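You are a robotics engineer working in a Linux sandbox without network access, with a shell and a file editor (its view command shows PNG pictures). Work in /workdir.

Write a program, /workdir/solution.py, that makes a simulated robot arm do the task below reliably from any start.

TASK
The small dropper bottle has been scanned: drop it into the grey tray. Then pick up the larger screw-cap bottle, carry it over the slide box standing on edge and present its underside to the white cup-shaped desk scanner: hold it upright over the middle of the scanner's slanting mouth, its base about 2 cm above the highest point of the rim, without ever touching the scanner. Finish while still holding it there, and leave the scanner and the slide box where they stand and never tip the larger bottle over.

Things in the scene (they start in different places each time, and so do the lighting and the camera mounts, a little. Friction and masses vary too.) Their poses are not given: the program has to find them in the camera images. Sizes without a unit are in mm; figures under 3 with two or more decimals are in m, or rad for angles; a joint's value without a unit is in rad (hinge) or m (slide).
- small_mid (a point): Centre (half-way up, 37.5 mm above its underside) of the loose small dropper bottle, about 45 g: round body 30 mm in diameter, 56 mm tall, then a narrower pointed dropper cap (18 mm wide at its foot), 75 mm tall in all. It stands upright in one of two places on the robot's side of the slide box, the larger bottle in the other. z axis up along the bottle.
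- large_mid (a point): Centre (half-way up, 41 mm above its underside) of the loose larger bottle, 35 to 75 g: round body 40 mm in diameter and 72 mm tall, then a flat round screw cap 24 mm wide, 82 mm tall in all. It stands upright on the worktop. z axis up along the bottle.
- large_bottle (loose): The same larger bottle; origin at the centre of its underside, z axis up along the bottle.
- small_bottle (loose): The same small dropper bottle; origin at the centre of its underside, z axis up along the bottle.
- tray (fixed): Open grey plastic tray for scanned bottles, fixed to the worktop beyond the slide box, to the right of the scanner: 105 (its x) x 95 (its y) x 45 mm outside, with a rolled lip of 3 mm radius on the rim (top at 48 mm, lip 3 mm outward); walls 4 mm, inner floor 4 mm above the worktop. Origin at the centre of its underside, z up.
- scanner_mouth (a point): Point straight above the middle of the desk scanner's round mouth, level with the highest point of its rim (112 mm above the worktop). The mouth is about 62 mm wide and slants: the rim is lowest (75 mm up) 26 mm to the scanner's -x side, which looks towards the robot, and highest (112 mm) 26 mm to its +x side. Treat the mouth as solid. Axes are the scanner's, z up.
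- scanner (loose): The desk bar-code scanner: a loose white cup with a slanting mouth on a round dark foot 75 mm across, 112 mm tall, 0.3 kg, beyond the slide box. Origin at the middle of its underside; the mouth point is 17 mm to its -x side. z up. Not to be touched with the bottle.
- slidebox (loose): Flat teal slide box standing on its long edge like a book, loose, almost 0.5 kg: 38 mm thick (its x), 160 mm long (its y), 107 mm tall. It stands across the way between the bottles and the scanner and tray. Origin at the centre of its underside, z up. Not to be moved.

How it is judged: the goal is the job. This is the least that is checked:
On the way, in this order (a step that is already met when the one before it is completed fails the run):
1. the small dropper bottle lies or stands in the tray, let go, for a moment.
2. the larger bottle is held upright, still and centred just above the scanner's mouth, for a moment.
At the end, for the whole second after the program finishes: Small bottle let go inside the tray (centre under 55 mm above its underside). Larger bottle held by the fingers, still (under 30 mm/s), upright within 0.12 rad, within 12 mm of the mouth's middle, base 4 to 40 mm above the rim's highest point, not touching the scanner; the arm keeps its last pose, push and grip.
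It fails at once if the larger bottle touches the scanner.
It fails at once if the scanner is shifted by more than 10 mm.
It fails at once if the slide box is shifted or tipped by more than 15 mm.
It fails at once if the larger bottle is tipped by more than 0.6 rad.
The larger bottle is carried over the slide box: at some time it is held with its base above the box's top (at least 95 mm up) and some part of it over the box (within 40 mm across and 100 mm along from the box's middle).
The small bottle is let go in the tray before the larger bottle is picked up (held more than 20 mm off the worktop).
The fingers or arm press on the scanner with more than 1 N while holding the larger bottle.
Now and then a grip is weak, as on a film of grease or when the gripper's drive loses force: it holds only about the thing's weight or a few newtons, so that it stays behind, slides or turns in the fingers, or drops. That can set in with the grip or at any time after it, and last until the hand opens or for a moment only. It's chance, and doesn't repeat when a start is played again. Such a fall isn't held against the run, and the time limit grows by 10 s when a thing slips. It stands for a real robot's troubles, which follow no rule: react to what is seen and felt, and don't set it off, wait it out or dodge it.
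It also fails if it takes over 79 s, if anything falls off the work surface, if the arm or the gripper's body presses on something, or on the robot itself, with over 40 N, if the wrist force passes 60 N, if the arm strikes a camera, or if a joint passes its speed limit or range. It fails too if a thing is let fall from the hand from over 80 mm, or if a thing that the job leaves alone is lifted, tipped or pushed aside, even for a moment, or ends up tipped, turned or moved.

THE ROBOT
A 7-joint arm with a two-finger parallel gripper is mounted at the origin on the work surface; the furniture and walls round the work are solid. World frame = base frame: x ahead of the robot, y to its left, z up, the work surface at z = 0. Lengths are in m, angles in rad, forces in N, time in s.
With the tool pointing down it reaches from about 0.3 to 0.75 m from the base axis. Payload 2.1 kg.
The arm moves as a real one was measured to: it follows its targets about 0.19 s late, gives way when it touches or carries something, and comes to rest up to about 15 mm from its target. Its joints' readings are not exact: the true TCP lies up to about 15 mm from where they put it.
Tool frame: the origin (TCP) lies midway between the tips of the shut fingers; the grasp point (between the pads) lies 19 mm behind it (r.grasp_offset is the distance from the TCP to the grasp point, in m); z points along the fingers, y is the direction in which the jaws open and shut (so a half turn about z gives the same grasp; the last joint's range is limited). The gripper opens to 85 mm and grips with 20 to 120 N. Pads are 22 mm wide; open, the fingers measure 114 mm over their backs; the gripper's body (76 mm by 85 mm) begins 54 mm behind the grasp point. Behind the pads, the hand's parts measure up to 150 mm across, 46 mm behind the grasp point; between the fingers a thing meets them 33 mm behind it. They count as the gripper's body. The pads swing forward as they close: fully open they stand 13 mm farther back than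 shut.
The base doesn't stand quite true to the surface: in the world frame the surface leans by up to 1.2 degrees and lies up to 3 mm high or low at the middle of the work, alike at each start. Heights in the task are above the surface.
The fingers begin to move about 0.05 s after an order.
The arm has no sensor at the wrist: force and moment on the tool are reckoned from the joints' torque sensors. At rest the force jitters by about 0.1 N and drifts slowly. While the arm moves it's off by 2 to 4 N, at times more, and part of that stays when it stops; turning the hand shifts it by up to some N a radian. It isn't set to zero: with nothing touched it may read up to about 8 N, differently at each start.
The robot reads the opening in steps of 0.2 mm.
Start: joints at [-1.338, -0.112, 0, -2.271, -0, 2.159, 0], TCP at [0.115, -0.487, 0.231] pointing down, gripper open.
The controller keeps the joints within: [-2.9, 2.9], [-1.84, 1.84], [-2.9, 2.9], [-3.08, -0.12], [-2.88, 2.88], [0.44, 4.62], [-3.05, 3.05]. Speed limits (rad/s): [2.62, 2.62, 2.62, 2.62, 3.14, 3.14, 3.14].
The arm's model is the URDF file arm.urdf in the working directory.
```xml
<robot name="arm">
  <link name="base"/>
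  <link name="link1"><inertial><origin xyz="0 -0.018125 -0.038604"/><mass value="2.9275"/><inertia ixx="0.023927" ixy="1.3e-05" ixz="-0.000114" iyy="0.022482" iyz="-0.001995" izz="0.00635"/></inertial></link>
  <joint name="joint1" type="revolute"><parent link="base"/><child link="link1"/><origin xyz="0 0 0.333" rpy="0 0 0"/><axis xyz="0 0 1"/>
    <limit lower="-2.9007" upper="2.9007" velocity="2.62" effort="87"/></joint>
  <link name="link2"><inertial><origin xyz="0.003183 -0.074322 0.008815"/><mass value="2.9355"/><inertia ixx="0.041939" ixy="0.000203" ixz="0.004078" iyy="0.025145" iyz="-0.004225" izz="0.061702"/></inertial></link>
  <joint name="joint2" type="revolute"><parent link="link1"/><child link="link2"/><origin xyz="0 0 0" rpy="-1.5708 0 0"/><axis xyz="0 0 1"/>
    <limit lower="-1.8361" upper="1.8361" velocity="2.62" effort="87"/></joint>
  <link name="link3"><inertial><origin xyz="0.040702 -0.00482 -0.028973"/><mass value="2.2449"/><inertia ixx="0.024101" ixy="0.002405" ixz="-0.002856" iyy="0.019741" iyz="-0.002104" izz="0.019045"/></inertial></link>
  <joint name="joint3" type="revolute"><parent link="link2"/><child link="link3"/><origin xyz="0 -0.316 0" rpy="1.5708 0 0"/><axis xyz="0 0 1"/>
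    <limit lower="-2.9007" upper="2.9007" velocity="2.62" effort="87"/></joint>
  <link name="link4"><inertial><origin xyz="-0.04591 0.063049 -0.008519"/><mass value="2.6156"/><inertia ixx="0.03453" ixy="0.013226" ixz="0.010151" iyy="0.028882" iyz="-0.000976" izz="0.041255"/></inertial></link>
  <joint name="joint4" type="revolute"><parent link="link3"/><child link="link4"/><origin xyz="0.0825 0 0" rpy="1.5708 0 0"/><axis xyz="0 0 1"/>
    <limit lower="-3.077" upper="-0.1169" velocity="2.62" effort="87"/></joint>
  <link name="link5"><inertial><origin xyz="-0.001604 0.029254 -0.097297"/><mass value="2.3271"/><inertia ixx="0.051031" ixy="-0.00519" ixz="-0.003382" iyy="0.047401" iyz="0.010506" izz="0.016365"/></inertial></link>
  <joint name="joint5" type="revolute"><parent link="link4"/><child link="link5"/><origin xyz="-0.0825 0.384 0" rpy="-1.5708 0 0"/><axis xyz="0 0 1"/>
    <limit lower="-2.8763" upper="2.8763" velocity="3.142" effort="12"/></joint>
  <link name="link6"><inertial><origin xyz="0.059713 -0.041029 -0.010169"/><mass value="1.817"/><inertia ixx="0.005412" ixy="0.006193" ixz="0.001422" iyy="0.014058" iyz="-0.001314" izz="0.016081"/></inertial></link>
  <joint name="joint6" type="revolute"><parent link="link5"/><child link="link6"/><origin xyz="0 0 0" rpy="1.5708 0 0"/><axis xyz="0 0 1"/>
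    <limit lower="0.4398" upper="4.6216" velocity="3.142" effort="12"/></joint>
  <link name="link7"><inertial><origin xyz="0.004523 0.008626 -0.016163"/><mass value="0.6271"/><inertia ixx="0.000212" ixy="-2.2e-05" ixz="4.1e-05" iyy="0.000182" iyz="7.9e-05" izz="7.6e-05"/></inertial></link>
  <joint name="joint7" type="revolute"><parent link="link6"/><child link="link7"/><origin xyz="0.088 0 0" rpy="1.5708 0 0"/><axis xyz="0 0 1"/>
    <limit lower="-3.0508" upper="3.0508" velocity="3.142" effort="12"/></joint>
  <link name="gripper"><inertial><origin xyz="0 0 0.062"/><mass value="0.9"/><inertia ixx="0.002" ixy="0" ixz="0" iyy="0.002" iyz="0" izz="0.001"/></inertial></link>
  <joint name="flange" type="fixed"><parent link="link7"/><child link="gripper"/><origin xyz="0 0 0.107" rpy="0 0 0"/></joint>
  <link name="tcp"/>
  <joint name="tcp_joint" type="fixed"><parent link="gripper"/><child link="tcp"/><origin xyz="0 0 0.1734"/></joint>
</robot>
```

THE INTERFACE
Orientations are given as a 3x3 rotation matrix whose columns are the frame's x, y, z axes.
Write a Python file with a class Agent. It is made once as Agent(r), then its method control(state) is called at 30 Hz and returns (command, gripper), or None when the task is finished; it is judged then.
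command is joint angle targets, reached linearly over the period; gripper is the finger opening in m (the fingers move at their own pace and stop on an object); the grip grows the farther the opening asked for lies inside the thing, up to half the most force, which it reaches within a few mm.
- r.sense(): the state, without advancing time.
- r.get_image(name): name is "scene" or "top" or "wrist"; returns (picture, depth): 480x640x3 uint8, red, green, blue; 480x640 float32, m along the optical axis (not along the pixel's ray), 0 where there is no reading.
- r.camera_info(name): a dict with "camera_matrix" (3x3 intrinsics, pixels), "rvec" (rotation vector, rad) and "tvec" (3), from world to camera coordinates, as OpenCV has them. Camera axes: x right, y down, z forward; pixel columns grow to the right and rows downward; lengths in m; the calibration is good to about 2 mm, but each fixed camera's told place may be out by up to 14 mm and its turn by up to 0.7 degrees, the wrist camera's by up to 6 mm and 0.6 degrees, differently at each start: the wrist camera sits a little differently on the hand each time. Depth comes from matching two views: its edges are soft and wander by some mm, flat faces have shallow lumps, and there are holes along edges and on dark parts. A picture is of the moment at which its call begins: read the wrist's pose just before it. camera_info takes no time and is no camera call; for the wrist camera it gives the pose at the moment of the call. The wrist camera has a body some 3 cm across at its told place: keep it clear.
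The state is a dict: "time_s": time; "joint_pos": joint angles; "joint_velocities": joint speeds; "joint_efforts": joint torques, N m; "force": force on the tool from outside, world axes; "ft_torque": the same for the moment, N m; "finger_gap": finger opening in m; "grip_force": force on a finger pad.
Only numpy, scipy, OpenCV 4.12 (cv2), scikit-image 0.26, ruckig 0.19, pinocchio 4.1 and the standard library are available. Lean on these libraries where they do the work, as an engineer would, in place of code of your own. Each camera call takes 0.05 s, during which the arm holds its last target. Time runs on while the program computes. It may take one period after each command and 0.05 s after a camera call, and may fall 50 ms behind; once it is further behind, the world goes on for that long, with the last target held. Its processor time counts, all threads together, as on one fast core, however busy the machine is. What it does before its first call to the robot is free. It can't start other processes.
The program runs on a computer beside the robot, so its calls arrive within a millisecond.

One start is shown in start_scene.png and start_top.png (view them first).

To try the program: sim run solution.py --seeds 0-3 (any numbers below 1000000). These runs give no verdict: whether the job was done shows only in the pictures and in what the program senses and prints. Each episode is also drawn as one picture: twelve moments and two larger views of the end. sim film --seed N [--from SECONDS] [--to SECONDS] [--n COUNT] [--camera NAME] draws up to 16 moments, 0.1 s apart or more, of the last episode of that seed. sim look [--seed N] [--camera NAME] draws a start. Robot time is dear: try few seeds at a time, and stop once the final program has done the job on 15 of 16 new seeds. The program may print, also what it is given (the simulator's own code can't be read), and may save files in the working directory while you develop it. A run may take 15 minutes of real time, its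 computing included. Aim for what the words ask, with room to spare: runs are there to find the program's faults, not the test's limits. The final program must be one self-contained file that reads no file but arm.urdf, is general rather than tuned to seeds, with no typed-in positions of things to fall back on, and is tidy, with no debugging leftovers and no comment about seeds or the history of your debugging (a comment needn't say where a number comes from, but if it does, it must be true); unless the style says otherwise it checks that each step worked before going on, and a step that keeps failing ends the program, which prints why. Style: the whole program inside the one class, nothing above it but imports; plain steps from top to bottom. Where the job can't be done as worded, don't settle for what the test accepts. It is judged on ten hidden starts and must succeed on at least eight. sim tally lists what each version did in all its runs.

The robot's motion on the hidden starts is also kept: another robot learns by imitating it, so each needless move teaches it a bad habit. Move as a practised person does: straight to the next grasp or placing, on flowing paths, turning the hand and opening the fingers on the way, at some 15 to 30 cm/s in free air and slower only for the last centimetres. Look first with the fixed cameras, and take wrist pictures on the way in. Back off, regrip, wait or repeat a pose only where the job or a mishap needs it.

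View /workdir/start_scene.png

View /workdir/start_top.png

```bash
cd /workdir; ls -la; sim --help; sim run --help; sim look --help; sim film --help; nproc
```

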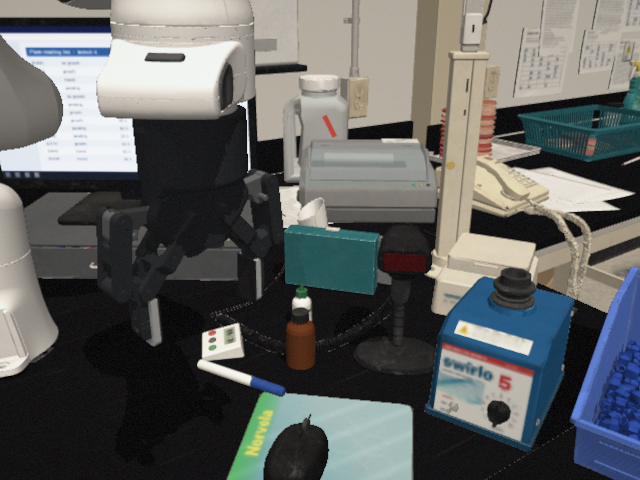

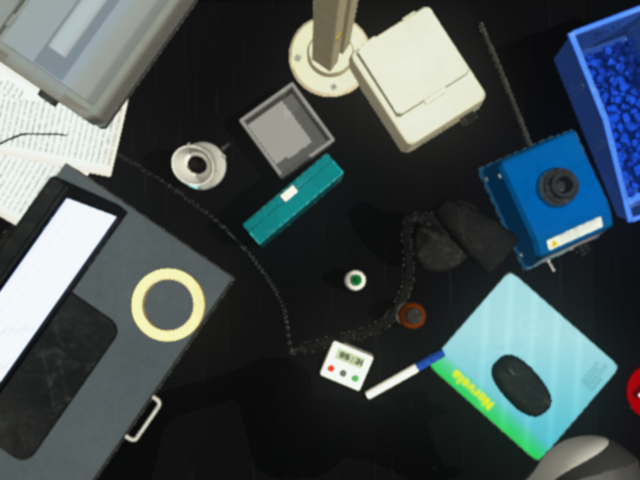

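```text
total 888
drwxr-xr-x  3 agent agent   4096 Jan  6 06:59 .
drwxr-xr-x 23 root  root    4096 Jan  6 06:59 ..
-rw-r--r--  1 agent agent   3548 Jan  1  1970 arm.urdf
drwxr-xr-x  2 agent agent   4096 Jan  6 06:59 pics
-rw-r--r--  1 agent agent 477961 Jan  1  1970 start_scene.png
-rw-r--r--  1 agent agent 410395 Jan  1  1970 start_top.png
usage: sim [-h] {run,look,film,tally} ...

positional arguments:
  {run,look,film,tally}

options:
  -h, --help            show this help message and exit
usage: sim run [-h] [--seeds SEEDS] [--film] program

positional arguments:
  program

options:
  -h, --help     show this help message and exit
  --seeds SEEDS
  --film
usage: sim look [-h] [--seed SEED] [--camera CAMERA]

options:
  -h, --help       show this help message and exit
  --seed SEED
  --camera CAMERA
usage: sim film [-h] [--seed SEED] [--from START] [--to STOP] [--n N]
                [--camera CAMERA]

options:
  -h, --help       show this help message and exit
  --seed SEED
  --from START
  --to STOP
  --n N
  --camera CAMERA
4
```

```bash
cd /workdir; mkdir -p data; cat > cap.py <<'E'
import numpy as np, pickle, os, time
class Agent:
    def __init__(s,r):
        s.r=r
    def control(s,st):
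        d={'st':st}
        for n in ['scene','top','wrist']:
            d[n]=(s.r.camera_info(n),)+tuple(s.r.get_image(n))
        k=len([f for f in os.listdir('/workdir/data') if f.startswith('cap')])
        pickle.dump(d,open(f'/workdir/data/cap{k}.pkl','wb'))
        print(k,st,[d[n][0] for n in ['scene','top','wrist']], s.r.grasp_offset, dir(s.r))
        return None
E
time sim run cap.py --seeds 0-5; ls pics data
```

```text
seed 0: ran (1.45 s)
  peaks (forces smoothed over 0.04 s; joint_speed as a share of its limit): {'wrist_N': 0.07, 'joint_speed': 0.0}
  printed:
    2 {'time_s': 0.0, 'joint_pos': array([-1.33790957e+00, -1.12452430e-01,  1.08342302e-05, -2.27070364e+00,
           -1.74432325e-07,  2.15934819e+00,  6.49899805e-06]), 'joint_velocities': array([-0.0008884 , -0.00062462, -0.00062773,  0.00023737,  0.00067475,
            0.00098347, -0.00011524]), 'joint_efforts': array([ -1.97744533, -29.44920102,  -2.08827088,  25.51922151,
             0.35442065,   3.33291644,   0.17280331]), 'force': array([ 2.48142724,  2.74049968, -4.46091787]), 'ft_torque': array([ 0.46282175, -0.20019088,  0.13320786]), 'grip_force': 0.0, 'finger_gap': 0.0854} [{'camera_matrix': array([[581.20187507,   0.        , 318.76918674],
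           [  0.        , 581.20187507, 238.15171413],
           [  0.        ,   0.        ,   1.        ]]), 'rvec': array([ 1.89666863, -0.57577871,  0.36274749]), 'tvec': array([-0.46436556,  0.14922908,  0.85454087])}, {'camera_matrix': array([[912.05658348,   0.        , 311.7349697 ],
           [  0.        , 912.05658348, 231.89147969],
           [  0.        ,   0.        ,   1.        ]]), 'rvec': array([ 2.18795444, -2.19363666,  0.09607609]), 'tvec': array([-0.10696113,  0.49751898,  1.37142964])}, {'camera_matrix': array([[523.85540555,   0.        , 320.1158877 ],
           [  0.        , 523.85540555, 245.48936332],
           [  0.        ,   0.        ,   1.        ]]), 'rvec': array([-2.86018794, -0.33480694, -0.04543007]), 'tvec': array([-0.01097916, -0.51780271,  0.2492581 ])}] 0.0187 ['PlanningError', '__class__', '__delattr__', '__dict__', '__dir__', '__doc__', '__eq__', '__format__', '__ge__', '__getattribute__', '__getstate__', '__gt__', '__hash__', '__init__', '__init_subclass__', '__le__', '__lt__', '__module__', '__ne__', '__new__', '__reduce__', '__reduce_ex__', '__repr__', '__setattr__', '__sizeof__', '__str__', '__subclasshook__', '__weakref__', 'camera_info', 'get_image', 'grasp_offset', 'sense']
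seed 1: ran (1.45 s)
  peaks (forces smoothed over 0.04 s; joint_speed as a share of its limit): {'wrist_N': 0.07, 'joint_speed': 0.0}
  printed:
    3 {'time_s': 0.0, 'joint_pos': array([-1.33790549e+00, -1.12448695e-01,  5.14964425e-06, -2.27070770e+00,
            9.77036564e-07,  2.15935897e+00, -1.55785634e-06]), 'joint_velocities': array([-7.85544592e-04, -3.63410152e-04,  7.14182773e-04,  8.45835991e-04,
            7.63038200e-04,  4.49582058e-04,  8.62698134e-05]), 'joint_efforts': array([  0.21760189, -27.81640073,   0.09685501,  22.12329359,
             0.71128921,   1.98851017,   0.04550745]), 'force': array([-0.15240185, -4.05910746, -1.18933626]), 'ft_torque': array([-0.00826787, -0.01001274,  0.01150156]), 'grip_force': 0.0, 'finger_gap': 0.0854} [{'camera_matrix': array([[581.20187507,   0.        , 318.76918674],
           [  0.        , 581.20187507, 238.15171413],
           [  0.        ,   0.        ,   1.        ]]), 'rvec': array([ 1.90724975, -0.55587014,  0.39289775]), 'tvec': array([-0.48347639,  0.14014896,  0.82148544])}, {'camera_matrix': array([[912.05658348,   0.        , 311.7349697 ],
           [  0.        , 912.05658348, 231.89147969],
           [  0.        ,   0.        ,   1.        ]]), 'rvec': array([ 2.18230651, -2.22370143,  0.07025828]), 'tvec': array([-0.10776728,  0.45595263,  1.37239749])}, {'camera_matrix': array([[523.85540555,   0.        , 320.1158877 ],
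           [  0.        , 523.85540555, 245.48936332],
           [  0.        ,   0.        ,   1.        ]]), 'rvec': array([-2.86018794, -0.33480694, -0.04543007]), 'tvec': array([-0.01098613, -0.51780434,  0.24926155])}] 0.0187 ['PlanningError', '__class__', '__delattr__', '__dict__', '__dir__', '__doc__', '__eq__', '__format__', '__ge__', '__getattribute__', '__getstate__', '__gt__', '__hash__', '__init__', '__init_subclass__', '__le__', '__lt__', '__module__', '__ne__', '__new__', '__reduce__', '__reduce_ex__', '__repr__', '__setattr__', '__sizeof__', '__str__', '__subclasshook__', '__weakref__', 'camera_info', 'get_image', 'grasp_offset', 'sense']
seed 2: ran (1.45 s)
  peaks (forces smoothed over 0.04 s; joint_speed as a share of its limit): {'wrist_N': 0.07, 'joint_speed': 0.0}
  printed:
    0 {'time_s': 0.0, 'joint_pos': array([-1.33790001e+00, -1.12448555e-01,  7.77127405e-06, -2.27070402e+00,
           -3.45774228e-06,  2.15936224e+00,  1.15866930e-06]), 'joint_velocities': array([ 2.53405145e-04, -8.27810923e-05,  3.76284059e-04, -2.75399567e-04,
            6.76211627e-04,  9.06992303e-05, -1.31147483e-04]), 'joint_efforts': array([ -0.20254425, -29.06946983,  -0.30606928,  24.37779086,
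             0.40163015,   2.62817074,   0.04812069]), 'force': array([-0.20366813, -0.35748492, -4.21319403]), 'ft_torque': array([ 0.0575147 , -0.32573093,  0.02285191]), 'grip_force': 0.0, 'finger_gap': 0.0854} [{'camera_matrix': array([[581.20187507,   0.        , 318.76918674],
           [  0.        , 581.20187507, 238.15171413],
           [  0.        ,   0.        ,   1.        ]]), 'rvec': array([ 1.91671031, -0.54936819,  0.39197508]), 'tvec': array([-0.46660197,  0.12594276,  0.85114889])}, {'camera_matrix': array([[912.05658348,   0.        , 311.7349697 ],
           [  0.        , 912.05658348, 231.89147969],
           [  0.        ,   0.        ,   1.        ]]), 'rvec': array([ 2.15304329, -2.21961151,  0.09010604]), 'tvec': array([-0.10409623,  0.48767458,  1.39927875])}, {'camera_matrix': array([[523.85540555,   0.        , 320.1158877 ],
           [  0.        , 523.85540555, 245.48936332],
           [  0.        ,   0.        ,   1.        ]]), 'rvec': array([-2.86018794, -0.33480694, -0.04543007]), 'tvec': array([-0.01099852, -0.51780754,  0.24926725])}] 0.0187 ['PlanningError', '__class__', '__delattr__', '__dict__', '__dir__', '__doc__', '__eq__', '__format__', '__ge__', '__getattribute__', '__getstate__', '__gt__', '__hash__', '__init__', '__init_subclass__', '__le__', '__lt__', '__module__', '__ne__', '__new__', '__reduce__', '__reduce_ex__', '__repr__', '__setattr__', '__sizeof__', '__str__', '__subclasshook__', '__weakref__', 'camera_info', 'get_image', 'grasp_offset', 'sense']
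seed 3: ran (1.45 s)
  peaks (forces smoothed over 0.04 s; joint_speed as a share of its limit): {'wrist_N': 0.07, 'joint_speed': 0.0}
  printed:
    1 {'time_s': 0.0, 'joint_pos': array([-1.33790396e+00, -1.12449288e-01,  3.70001634e-06, -2.27070449e+00,
            6.46313347e-06,  2.15935682e+00,  2.44400274e-06]), 'joint_velocities': array([-1.13735048e-04,  5.60338528e-05, -1.84024206e-04, -1.11637010e-04,
            3.35451338e-04, -5.12259619e-04, -2.22870032e-04]), 'joint_efforts': array([ -1.32904657, -25.8548918 ,  -1.47470219,  21.71550976,
             0.52827945,   2.14807638,   0.10949104]), 'force': array([1.73331211, 0.9525809 , 2.036084  ]), 'ft_torque': array([-0.02250623, -0.11750471,  0.06595358]), 'grip_force': 0.0, 'finger_gap': 0.0854} [{'camera_matrix': array([[581.20187507,   0.        , 318.76918674],
           [  0.        , 581.20187507, 238.15171413],
           [  0.        ,   0.        ,   1.        ]]), 'rvec': array([ 1.92624505, -0.50374808,  0.39908969]), 'tvec': array([-0.45999869,  0.12440396,  0.84381006])}, {'camera_matrix': array([[912.05658348,   0.        , 311.7349697 ],
           [  0.        , 912.05658348, 231.89147969],
           [  0.        ,   0.        ,   1.        ]]), 'rvec': array([ 2.18642049, -2.21261178,  0.07939977]), 'tvec': array([-0.12293351,  0.47473088,  1.39947529])}, {'camera_matrix': array([[523.85540555,   0.        , 320.1158877 ],
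           [  0.        , 523.85540555, 245.48936332],
           [  0.        ,   0.        ,   1.        ]]), 'rvec': array([-2.86018794, -0.33480694, -0.04543007]), 'tvec': array([-0.01098497, -0.51780587,  0.24925939])}] 0.0187 ['PlanningError', '__class__', '__delattr__', '__dict__', '__dir__', '__doc__', '__eq__', '__format__', '__ge__', '__getattribute__', '__getstate__', '__gt__', '__hash__', '__init__', '__init_subclass__', '__le__', '__lt__', '__module__', '__ne__', '__new__', '__reduce__', '__reduce_ex__', '__repr__', '__setattr__', '__sizeof__', '__str__', '__subclasshook__', '__weakref__', 'camera_info', 'get_image', 'grasp_offset', 'sense']
seed 4: ran (1.45 s)
  peaks (forces smoothed over 0.04 s; joint_speed as a share of its limit): {'wrist_N': 0.07, 'joint_speed': 0.0}
  printed:
    5 {'time_s': 0.0, 'joint_pos': array([-1.33790453e+00, -1.12448523e-01,  6.62023221e-06, -2.27070122e+00,
            1.82732454e-06,  2.15935655e+00, -6.40152404e-06]), 'joint_velocities': array([-0.0003884 , -0.00064566, -0.00036812,  0.00040325,  0.00060521,
           -0.0002252 , -0.00022469]), 'joint_efforts': array([  2.19156468, -27.47903607,   1.98485593,  23.0066227 ,
             1.69916173,   2.35922111,   0.29725934]), 'force': array([-5.40202662, -1.32470186, -1.1322901 ]), 'ft_torque': array([-0.23868431,  0.76723321,  0.28568708]), 'grip_force': 0.0, 'finger_gap': 0.0854} [{'camera_matrix': array([[581.20187507,   0.        , 318.76918674],
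           [  0.        , 581.20187507, 238.15171413],
           [  0.        ,   0.        ,   1.        ]]), 'rvec': array([ 1.94718249, -0.56253449,  0.3872465 ]), 'tvec': array([-0.472212  ,  0.13158783,  0.83754568])}, {'camera_matrix': array([[912.05658348,   0.        , 311.7349697 ],
           [  0.        , 912.05658348, 231.89147969],
           [  0.        ,   0.        ,   1.        ]]), 'rvec': array([ 2.15024618, -2.23281792,  0.10477474]), 'tvec': array([-0.10923387,  0.49742695,  1.35215842])}, {'camera_matrix': array([[523.85540555,   0.        , 320.1158877 ],
           [  0.        , 523.85540555, 245.48936332],
           [  0.        ,   0.        ,   1.        ]]), 'rvec': array([-2.86018794, -0.33480694, -0.04543007]), 'tvec': array([-0.01098494, -0.51780305,  0.24926186])}] 0.0187 ['PlanningError', '__class__', '__delattr__', '__dict__', '__dir__', '__doc__', '__eq__', '__format__', '__ge__', '__getattribute__', '__getstate__', '__gt__', '__hash__', '__init__', '__init_subclass__', '__le__', '__lt__', '__module__', '__ne__', '__new__', '__reduce__', '__reduce_ex__', '__repr__', '__setattr__', '__sizeof__', '__str__', '__subclasshook__', '__weakref__', 'camera_info', 'get_image', 'grasp_offset', 'sense']
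seed 5: ran (1.45 s)
  peaks (forces smoothed over 0.04 s; joint_speed as a share of its limit): {'wrist_N': 0.07, 'joint_speed': 0.0}
  printed:
    4 {'time_s': 0.0, 'joint_pos': array([-1.33790365e+00, -1.12452845e-01,  5.56033907e-06, -2.27071070e+00,
            2.60165855e-06,  2.15935142e+00, -7.63610605e-06]), 'joint_velocities': array([-0.00053003, -0.0009568 ,  0.00016866,  0.0002264 ,  0.00064548,
           -0.00097139, -0.00063249]), 'joint_efforts': array([  0.50841355, -26.66545118,   0.32451985,  21.29542584,
             0.82278245,   1.13756835,  -0.33251141]), 'force': array([-0.21684662, -2.91630003, -0.87538663]), 'ft_torque': array([-1.02039153,  0.19023639, -0.3712421 ]), 'grip_force': 0.0, 'finger_gap': 0.0854} [{'camera_matrix': array([[581.20187507,   0.        , 318.76918674],
           [  0.        , 581.20187507, 238.15171413],
           [  0.        ,   0.        ,   1.        ]]), 'rvec': array([ 1.88613813, -0.57070573,  0.39565113]), 'tvec': array([-0.47458297,  0.16450758,  0.81108165])}, {'camera_matrix': array([[912.05658348,   0.        , 311.7349697 ],
           [  0.        , 912.05658348, 231.89147969],
           [  0.        ,   0.        ,   1.        ]]), 'rvec': array([ 2.15924466, -2.21335664,  0.10960147]), 'tvec': array([-0.1126227 ,  0.48569075,  1.38254511])}, {'camera_matrix': array([[523.85540555,   0.        , 320.1158877 ],
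           [  0.        , 523.85540555, 245.48936332],
           [  0.        ,   0.        ,   1.        ]]), 'rvec': array([-2.86018794, -0.33480694, -0.04543007]), 'tvec': array([-0.01099417, -0.517807  ,  0.24926476])}] 0.0187 ['PlanningError', '__class__', '__delattr__', '__dict__', '__dir__', '__doc__', '__eq__', '__format__', '__ge__', '__getattribute__', '__getstate__', '__gt__', '__hash__', '__init__', '__init_subclass__', '__le__', '__lt__', '__module__', '__ne__', '__new__', '__reduce__', '__reduce_ex__', '__repr__', '__setattr__', '__sizeof__', '__str__', '__subclasshook__', '__weakref__', 'camera_info', 'get_image', 'grasp_offset', 'sense']
6 run
data:
cap0.pkl
cap1.pkl
cap2.pkl
cap3.pkl
cap4.pkl
cap5.pkl

pics:

real	0m10.750s
user	0m0.026s
sys	0m0.017s
```

```bash
cd /workdir; cat > v.py <<'E'
import pickle,numpy as np,cv2
rows=[]
for n in ['top','scene','wrist']:
    ims=[pickle.load(open(f'data/cap{k}.pkl','rb'))[n][1] for k in range(6)]
    cv2.imwrite(f'pics/all_{n}.png',np.vstack([np.hstack(ims[:3]),np.hstack(ims[3:])])[...,::-1])
def cloud(c,dep):
    K=c['camera_matrix'];R=cv2.Rodrigues(c['rvec'])[0]
    v,u=np.mgrid[:480,:640]
    P=np.stack([(u-K[0,2])/K[0,0]*dep,(v-K[1,2])/K[1,1]*dep,dep],-1)
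    return (P-c['tvec'])@R
d=pickle.load(open('data/cap2.pkl','rb'))
o=[]
for n in ['top','scene','wrist']:
    c,im,dep=d[n];P=cloud(c,dep)
    R=cv2.Rodrigues(c['rvec'])[0];print(n,-R.T@c['tvec'],R)
    z=cv2.applyColorMap(np.clip((P[...,2]+.02)/.2*255,0,255).astype('u1'),cv2.COLORMAP_TURBO);z[dep==0]=0
    o.append(np.vstack([im[...,::-1],z]))
cv2.imwrite('pics/d.png',np.hstack(o))
E
python v.py
```

View /workdir/pics/all_top.png

View /workdir/pics/all_scene.png

View /workdir/pics/d.png

```text
top [ 0.39525935 -0.08833961  1.40561418] [[-0.00311256 -0.99989533  0.01412979]
 [-0.99730194  0.00206754 -0.07337961]
 [ 0.07334271 -0.01432007 -0.99720398]]
scene [-0.00572963 -0.87073986  0.4581747 ] [[ 0.83692823 -0.54708643 -0.0157344 ]
 [-0.22199907 -0.31305428 -0.92342484]
 [ 0.50026748  0.77633334 -0.38345664]]
wrist [ 0.1109268  -0.42080176  0.37548758] [[ 9.72942487e-01  2.31046245e-01  7.41500363e-04]
 [ 2.22889664e-01 -9.39430483e-01  2.60366213e-01]
 [ 6.08532240e-02 -2.53156078e-01 -9.65509651e-01]]
```

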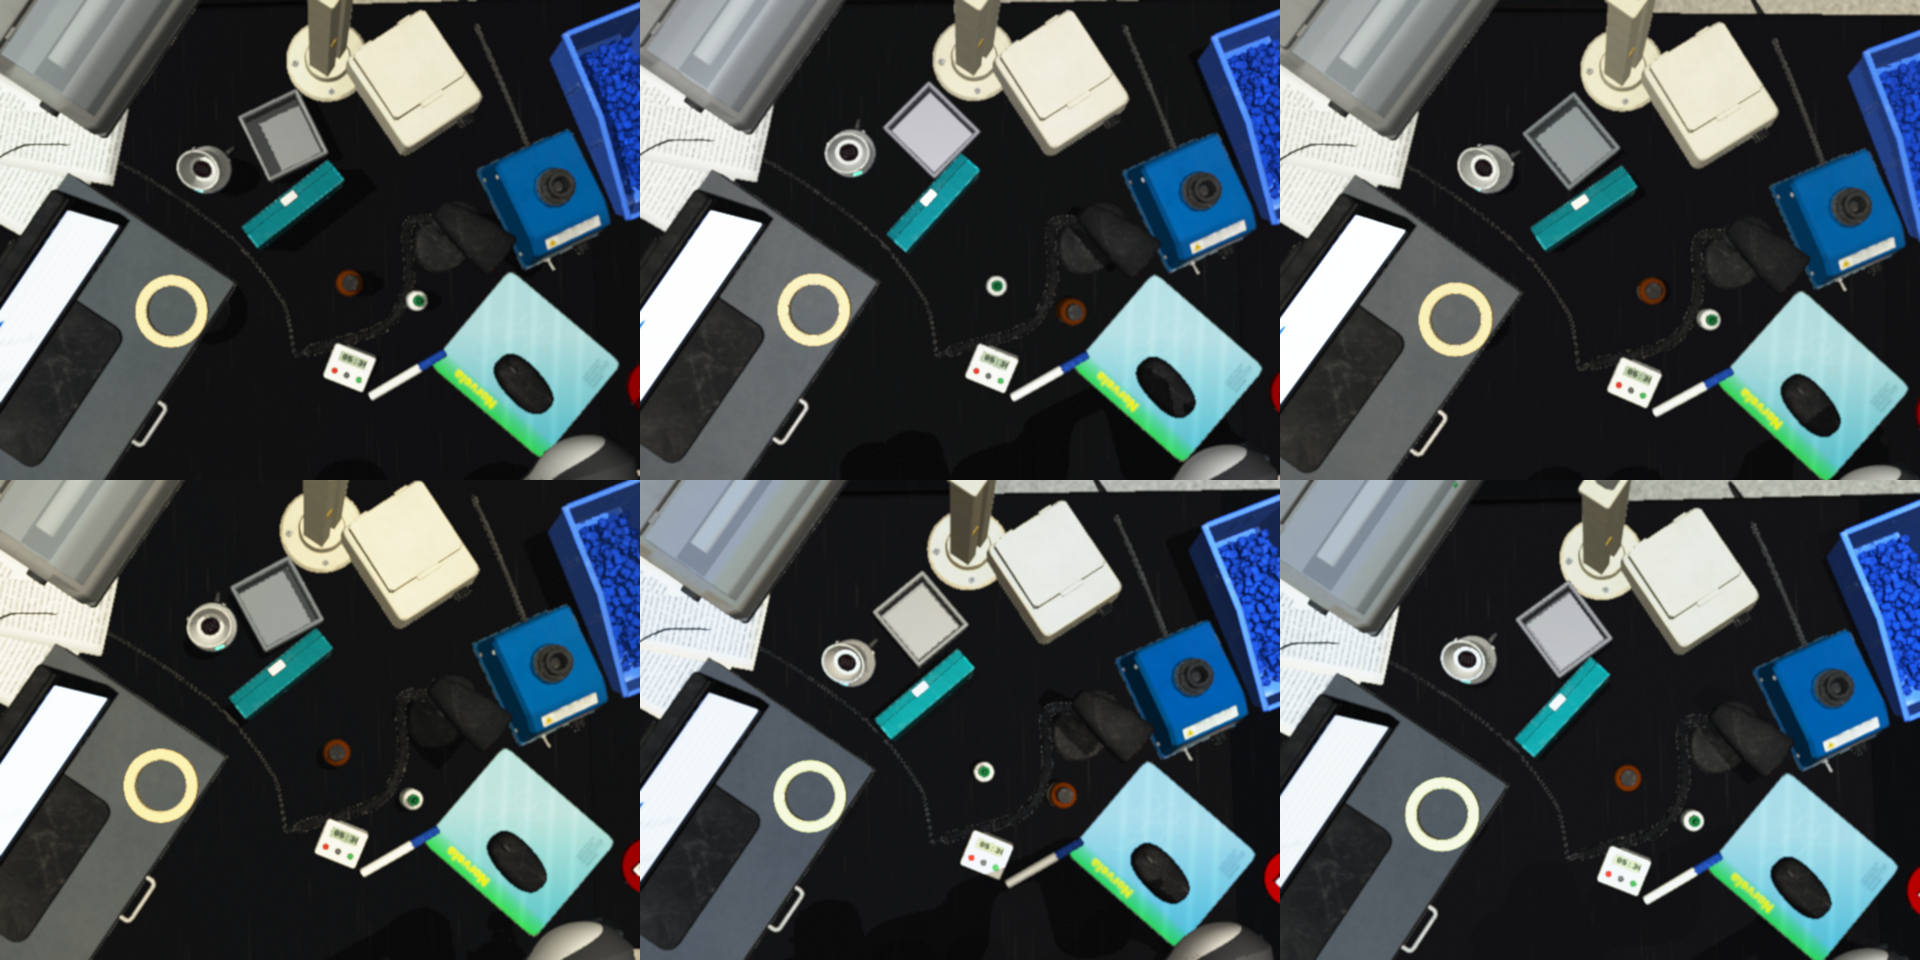

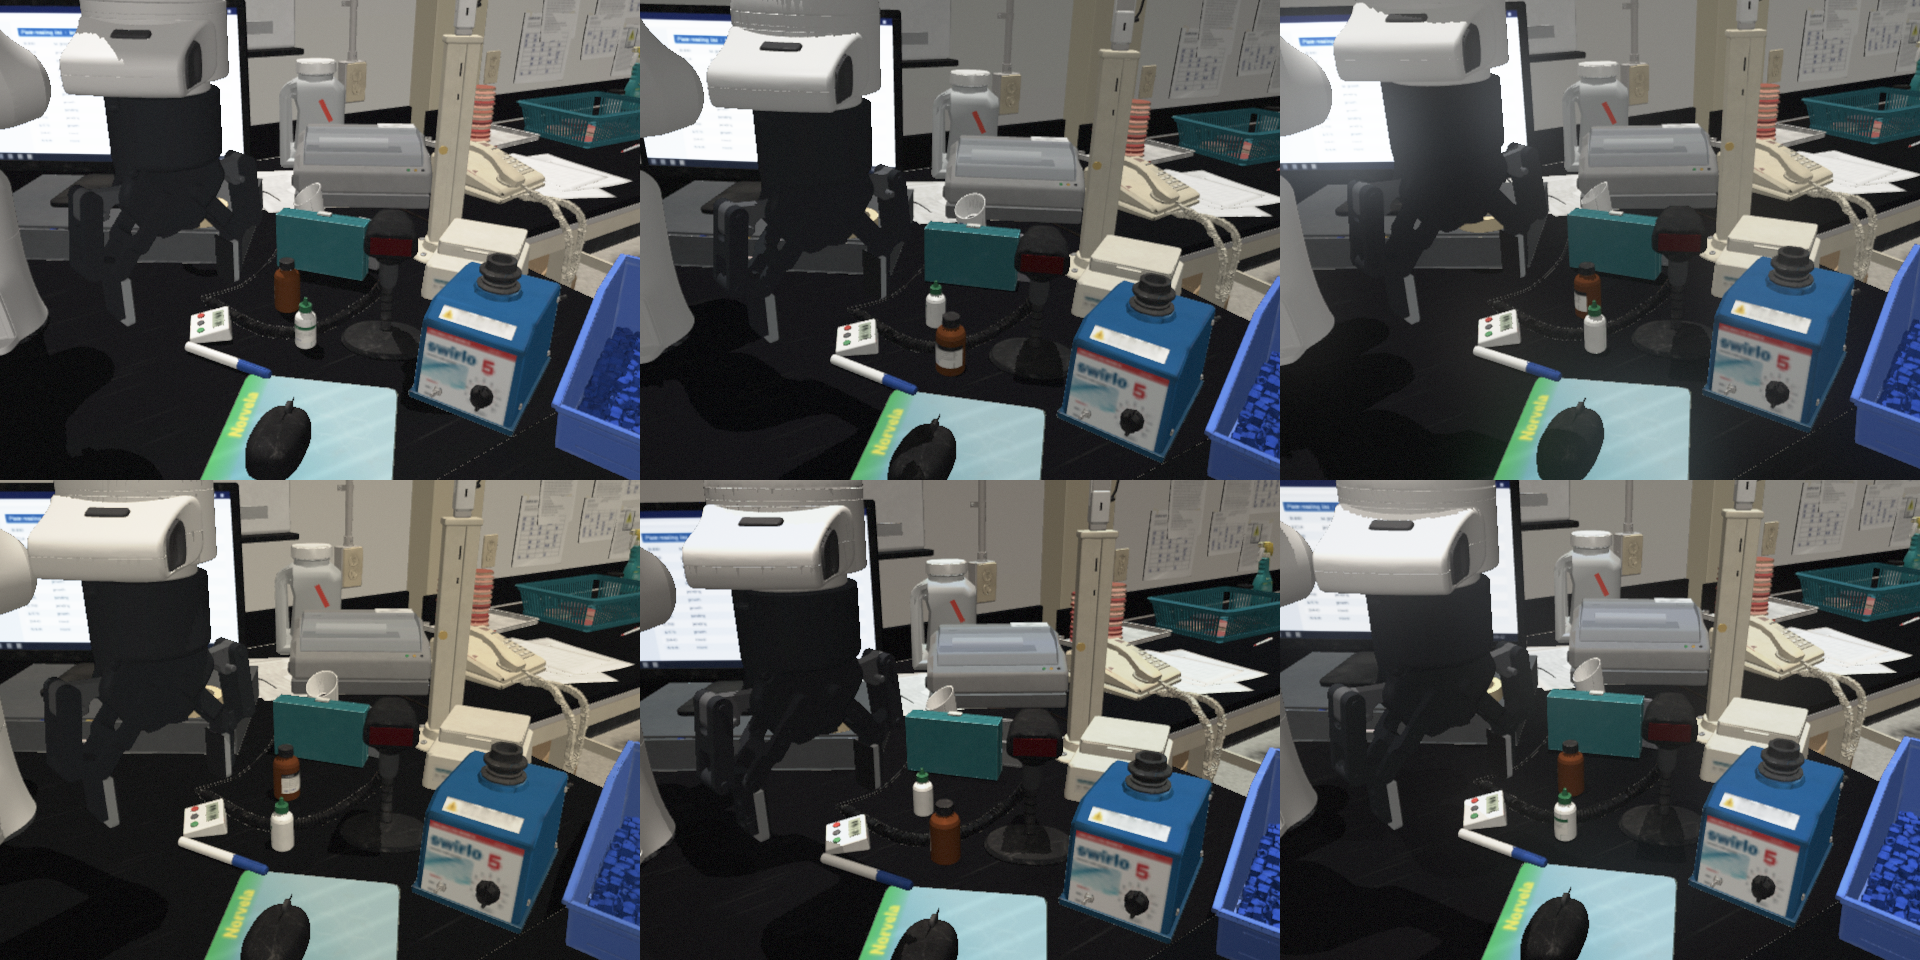

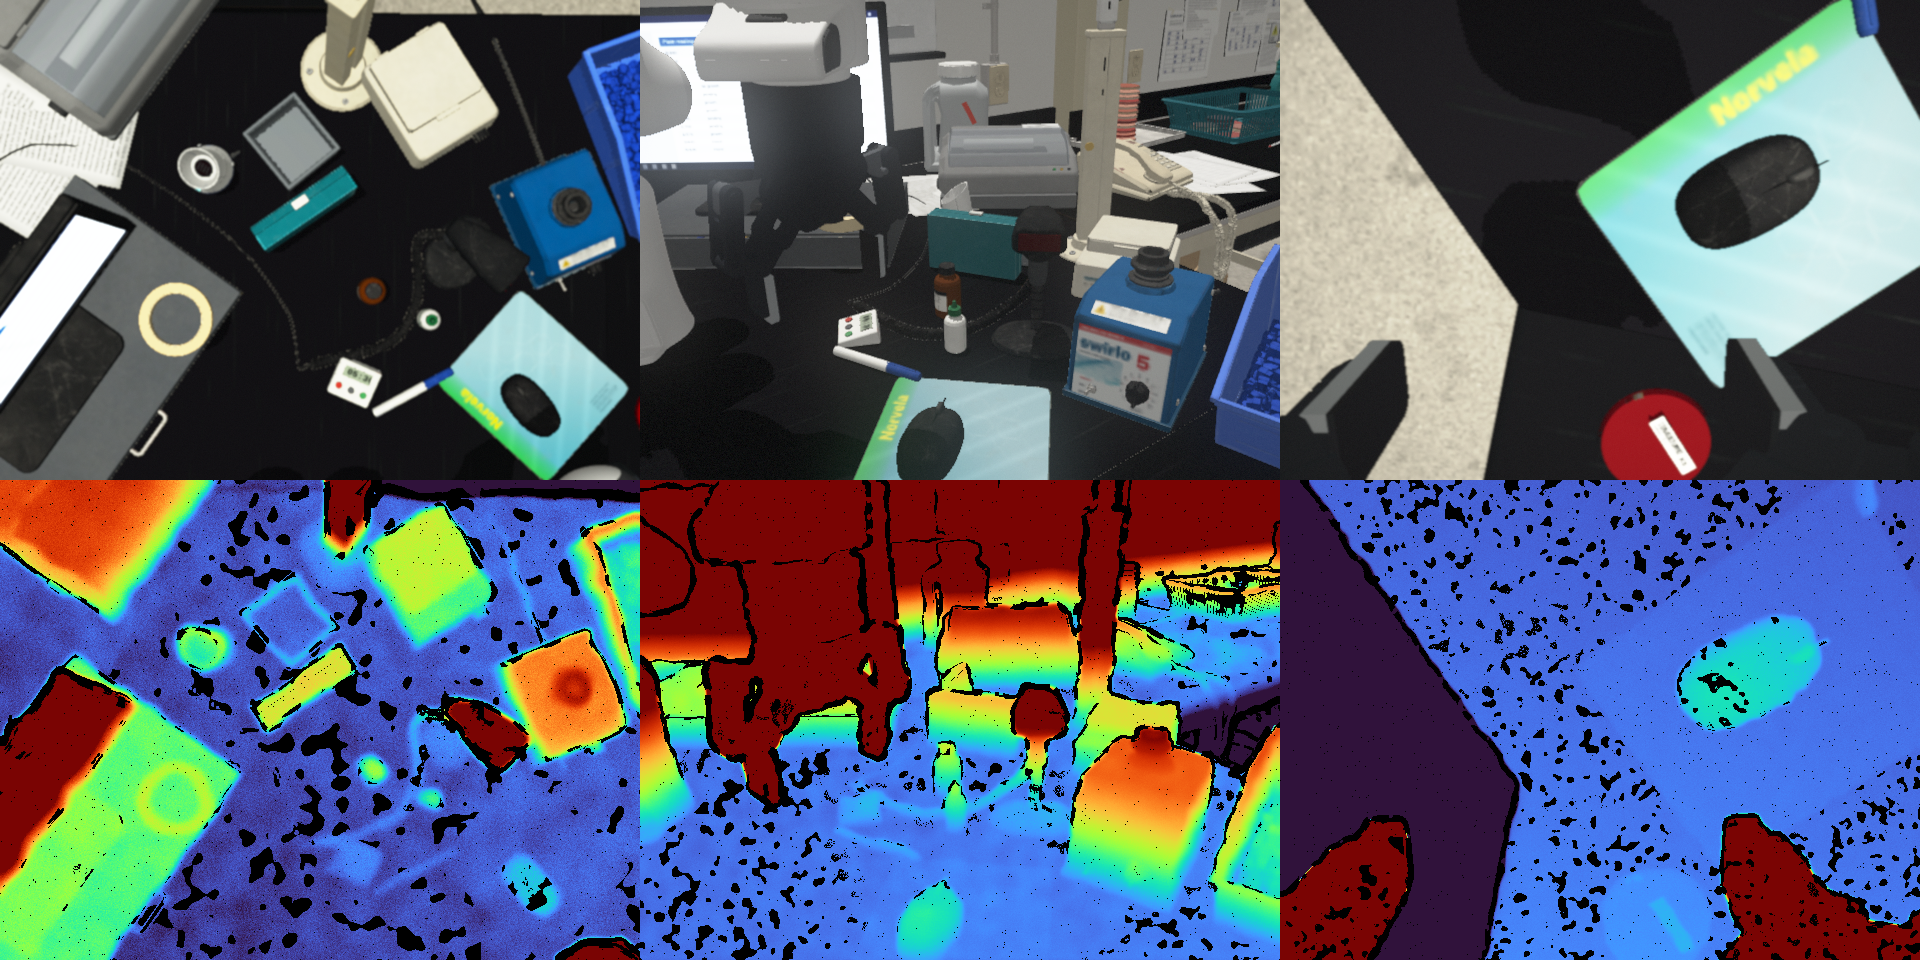

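```bash
cd /workdir; cat > v2.py <<'E'
import pickle,numpy as np,cv2
import matplotlib; matplotlib.use('Agg'); import matplotlib.pyplot as plt
E
python v2.py; cat > u.py <<'E'
import pickle,numpy as np,cv2
def cloud(c,dep):
    K=c['camera_matrix'];R=cv2.Rodrigues(c['rvec'])[0]
    v,u=np.mgrid[:480,:640]
    P=np.stack([(u-K[0,2])/K[0,0]*dep,(v-K[1,2])/K[1,1]*dep,dep],-1)
    return (P-c['tvec'])@R
E
cat > v2.py <<'E'
from u import *
d=pickle.load(open('data/cap1.pkl','rb'))
o=[]
for n in ['top','scene']:
    c,im,dep=d[n];P=cloud(c,dep)[dep>0];col=im[dep>0]
    H=np.full((450,500),-1.);i=((0.95-P[:,0])/.002).astype(int);j=((0.4-P[:,1])/.002).astype(int)
    ok=(i>=0)&(i<450)&(j>=0)&(j<500)
    np.maximum.at(H,(i[ok],j[ok]),P[ok,2])
    z=cv2.applyColorMap(np.clip((H)/.4*255,0,255).astype('u1'),cv2.COLORMAP_TURBO);z[H<-.5]=0
    z=cv2.resize(z,None,fx=2,fy=2,interpolation=0)
    for x in np.arange(.1,.95,.1):
        cv2.line(z,(0,int((.95-x)*1000)),(1000,int((.95-x)*1000)),(120,120,120));cv2.putText(z,f'{x:.1f}',(0,int((.95-x)*1000)),0,.5,(255,255,255))
    for y in np.arange(-.5,.4,.1):
        cv2.line(z,(int((.4-y)*1000),0),(int((.4-y)*1000),900),(120,120,120));cv2.putText(z,f'{y:.1f}',(int((.4-y)*1000),15),0,.5,(255,255,255))
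    o.append(z)
    for nm,(x0,x1,y0,y1) in dict(gun=(.38,.52,-.33,-.18),pole=(.65,.8,-.2,0),vortex=(.42,.6,-.5,-.35),mon=(.2,.55,.1,.4),pr=(.6,.9,.1,.4)).items():
        m=(P[:,0]>x0)&(P[:,0]<x1)&(P[:,1]>y0)&(P[:,1]<y1);print(n,nm,np.percentile(P[m,2],[99,99.9]))
cv2.imwrite('pics/h.png',np.hstack(o))
cv2.imwrite('pics/z.png',np.vstack([np.hstack([cv2.resize(pickle.load(open(f'data/cap{k}.pkl','rb'))['top'][1][70:350,150:460,::-1],None,fx=2,fy=2,interpolation=2) for k in ks]) for ks in [(0,1,2),(3,4,5)]]))
E
python v2.py; python -c "import pinocchio,ruckig,skimage;print('ok')"
```

View /workdir/pics/h.png

View /workdir/pics/z.png

```text
top gun [0.20248814 0.20651014]
top pole [0.39641504 0.40274364]
top vortex [0.20593181 0.20867472]
top mon [0.4426721 0.4453972]
top pr [0.16329639 0.16587833]
scene gun [0.18801456 0.19331146]
scene pole [0.46052509 0.46597667]
scene vortex [0.19415833 0.19644687]
scene mon [0.41190557 0.42744155]
scene pr [0.15425856 0.17955272]
ok
Traceback (most recent call last):
  File "/workdir/v2.py", line 2, in <module>
    import matplotlib; matplotlib.use('Agg'); import matplotlib.pyplot as plt
    ^^^^^^^^^^^^^^^^^
ModuleNotFoundError: No module named 'matplotlib'
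```

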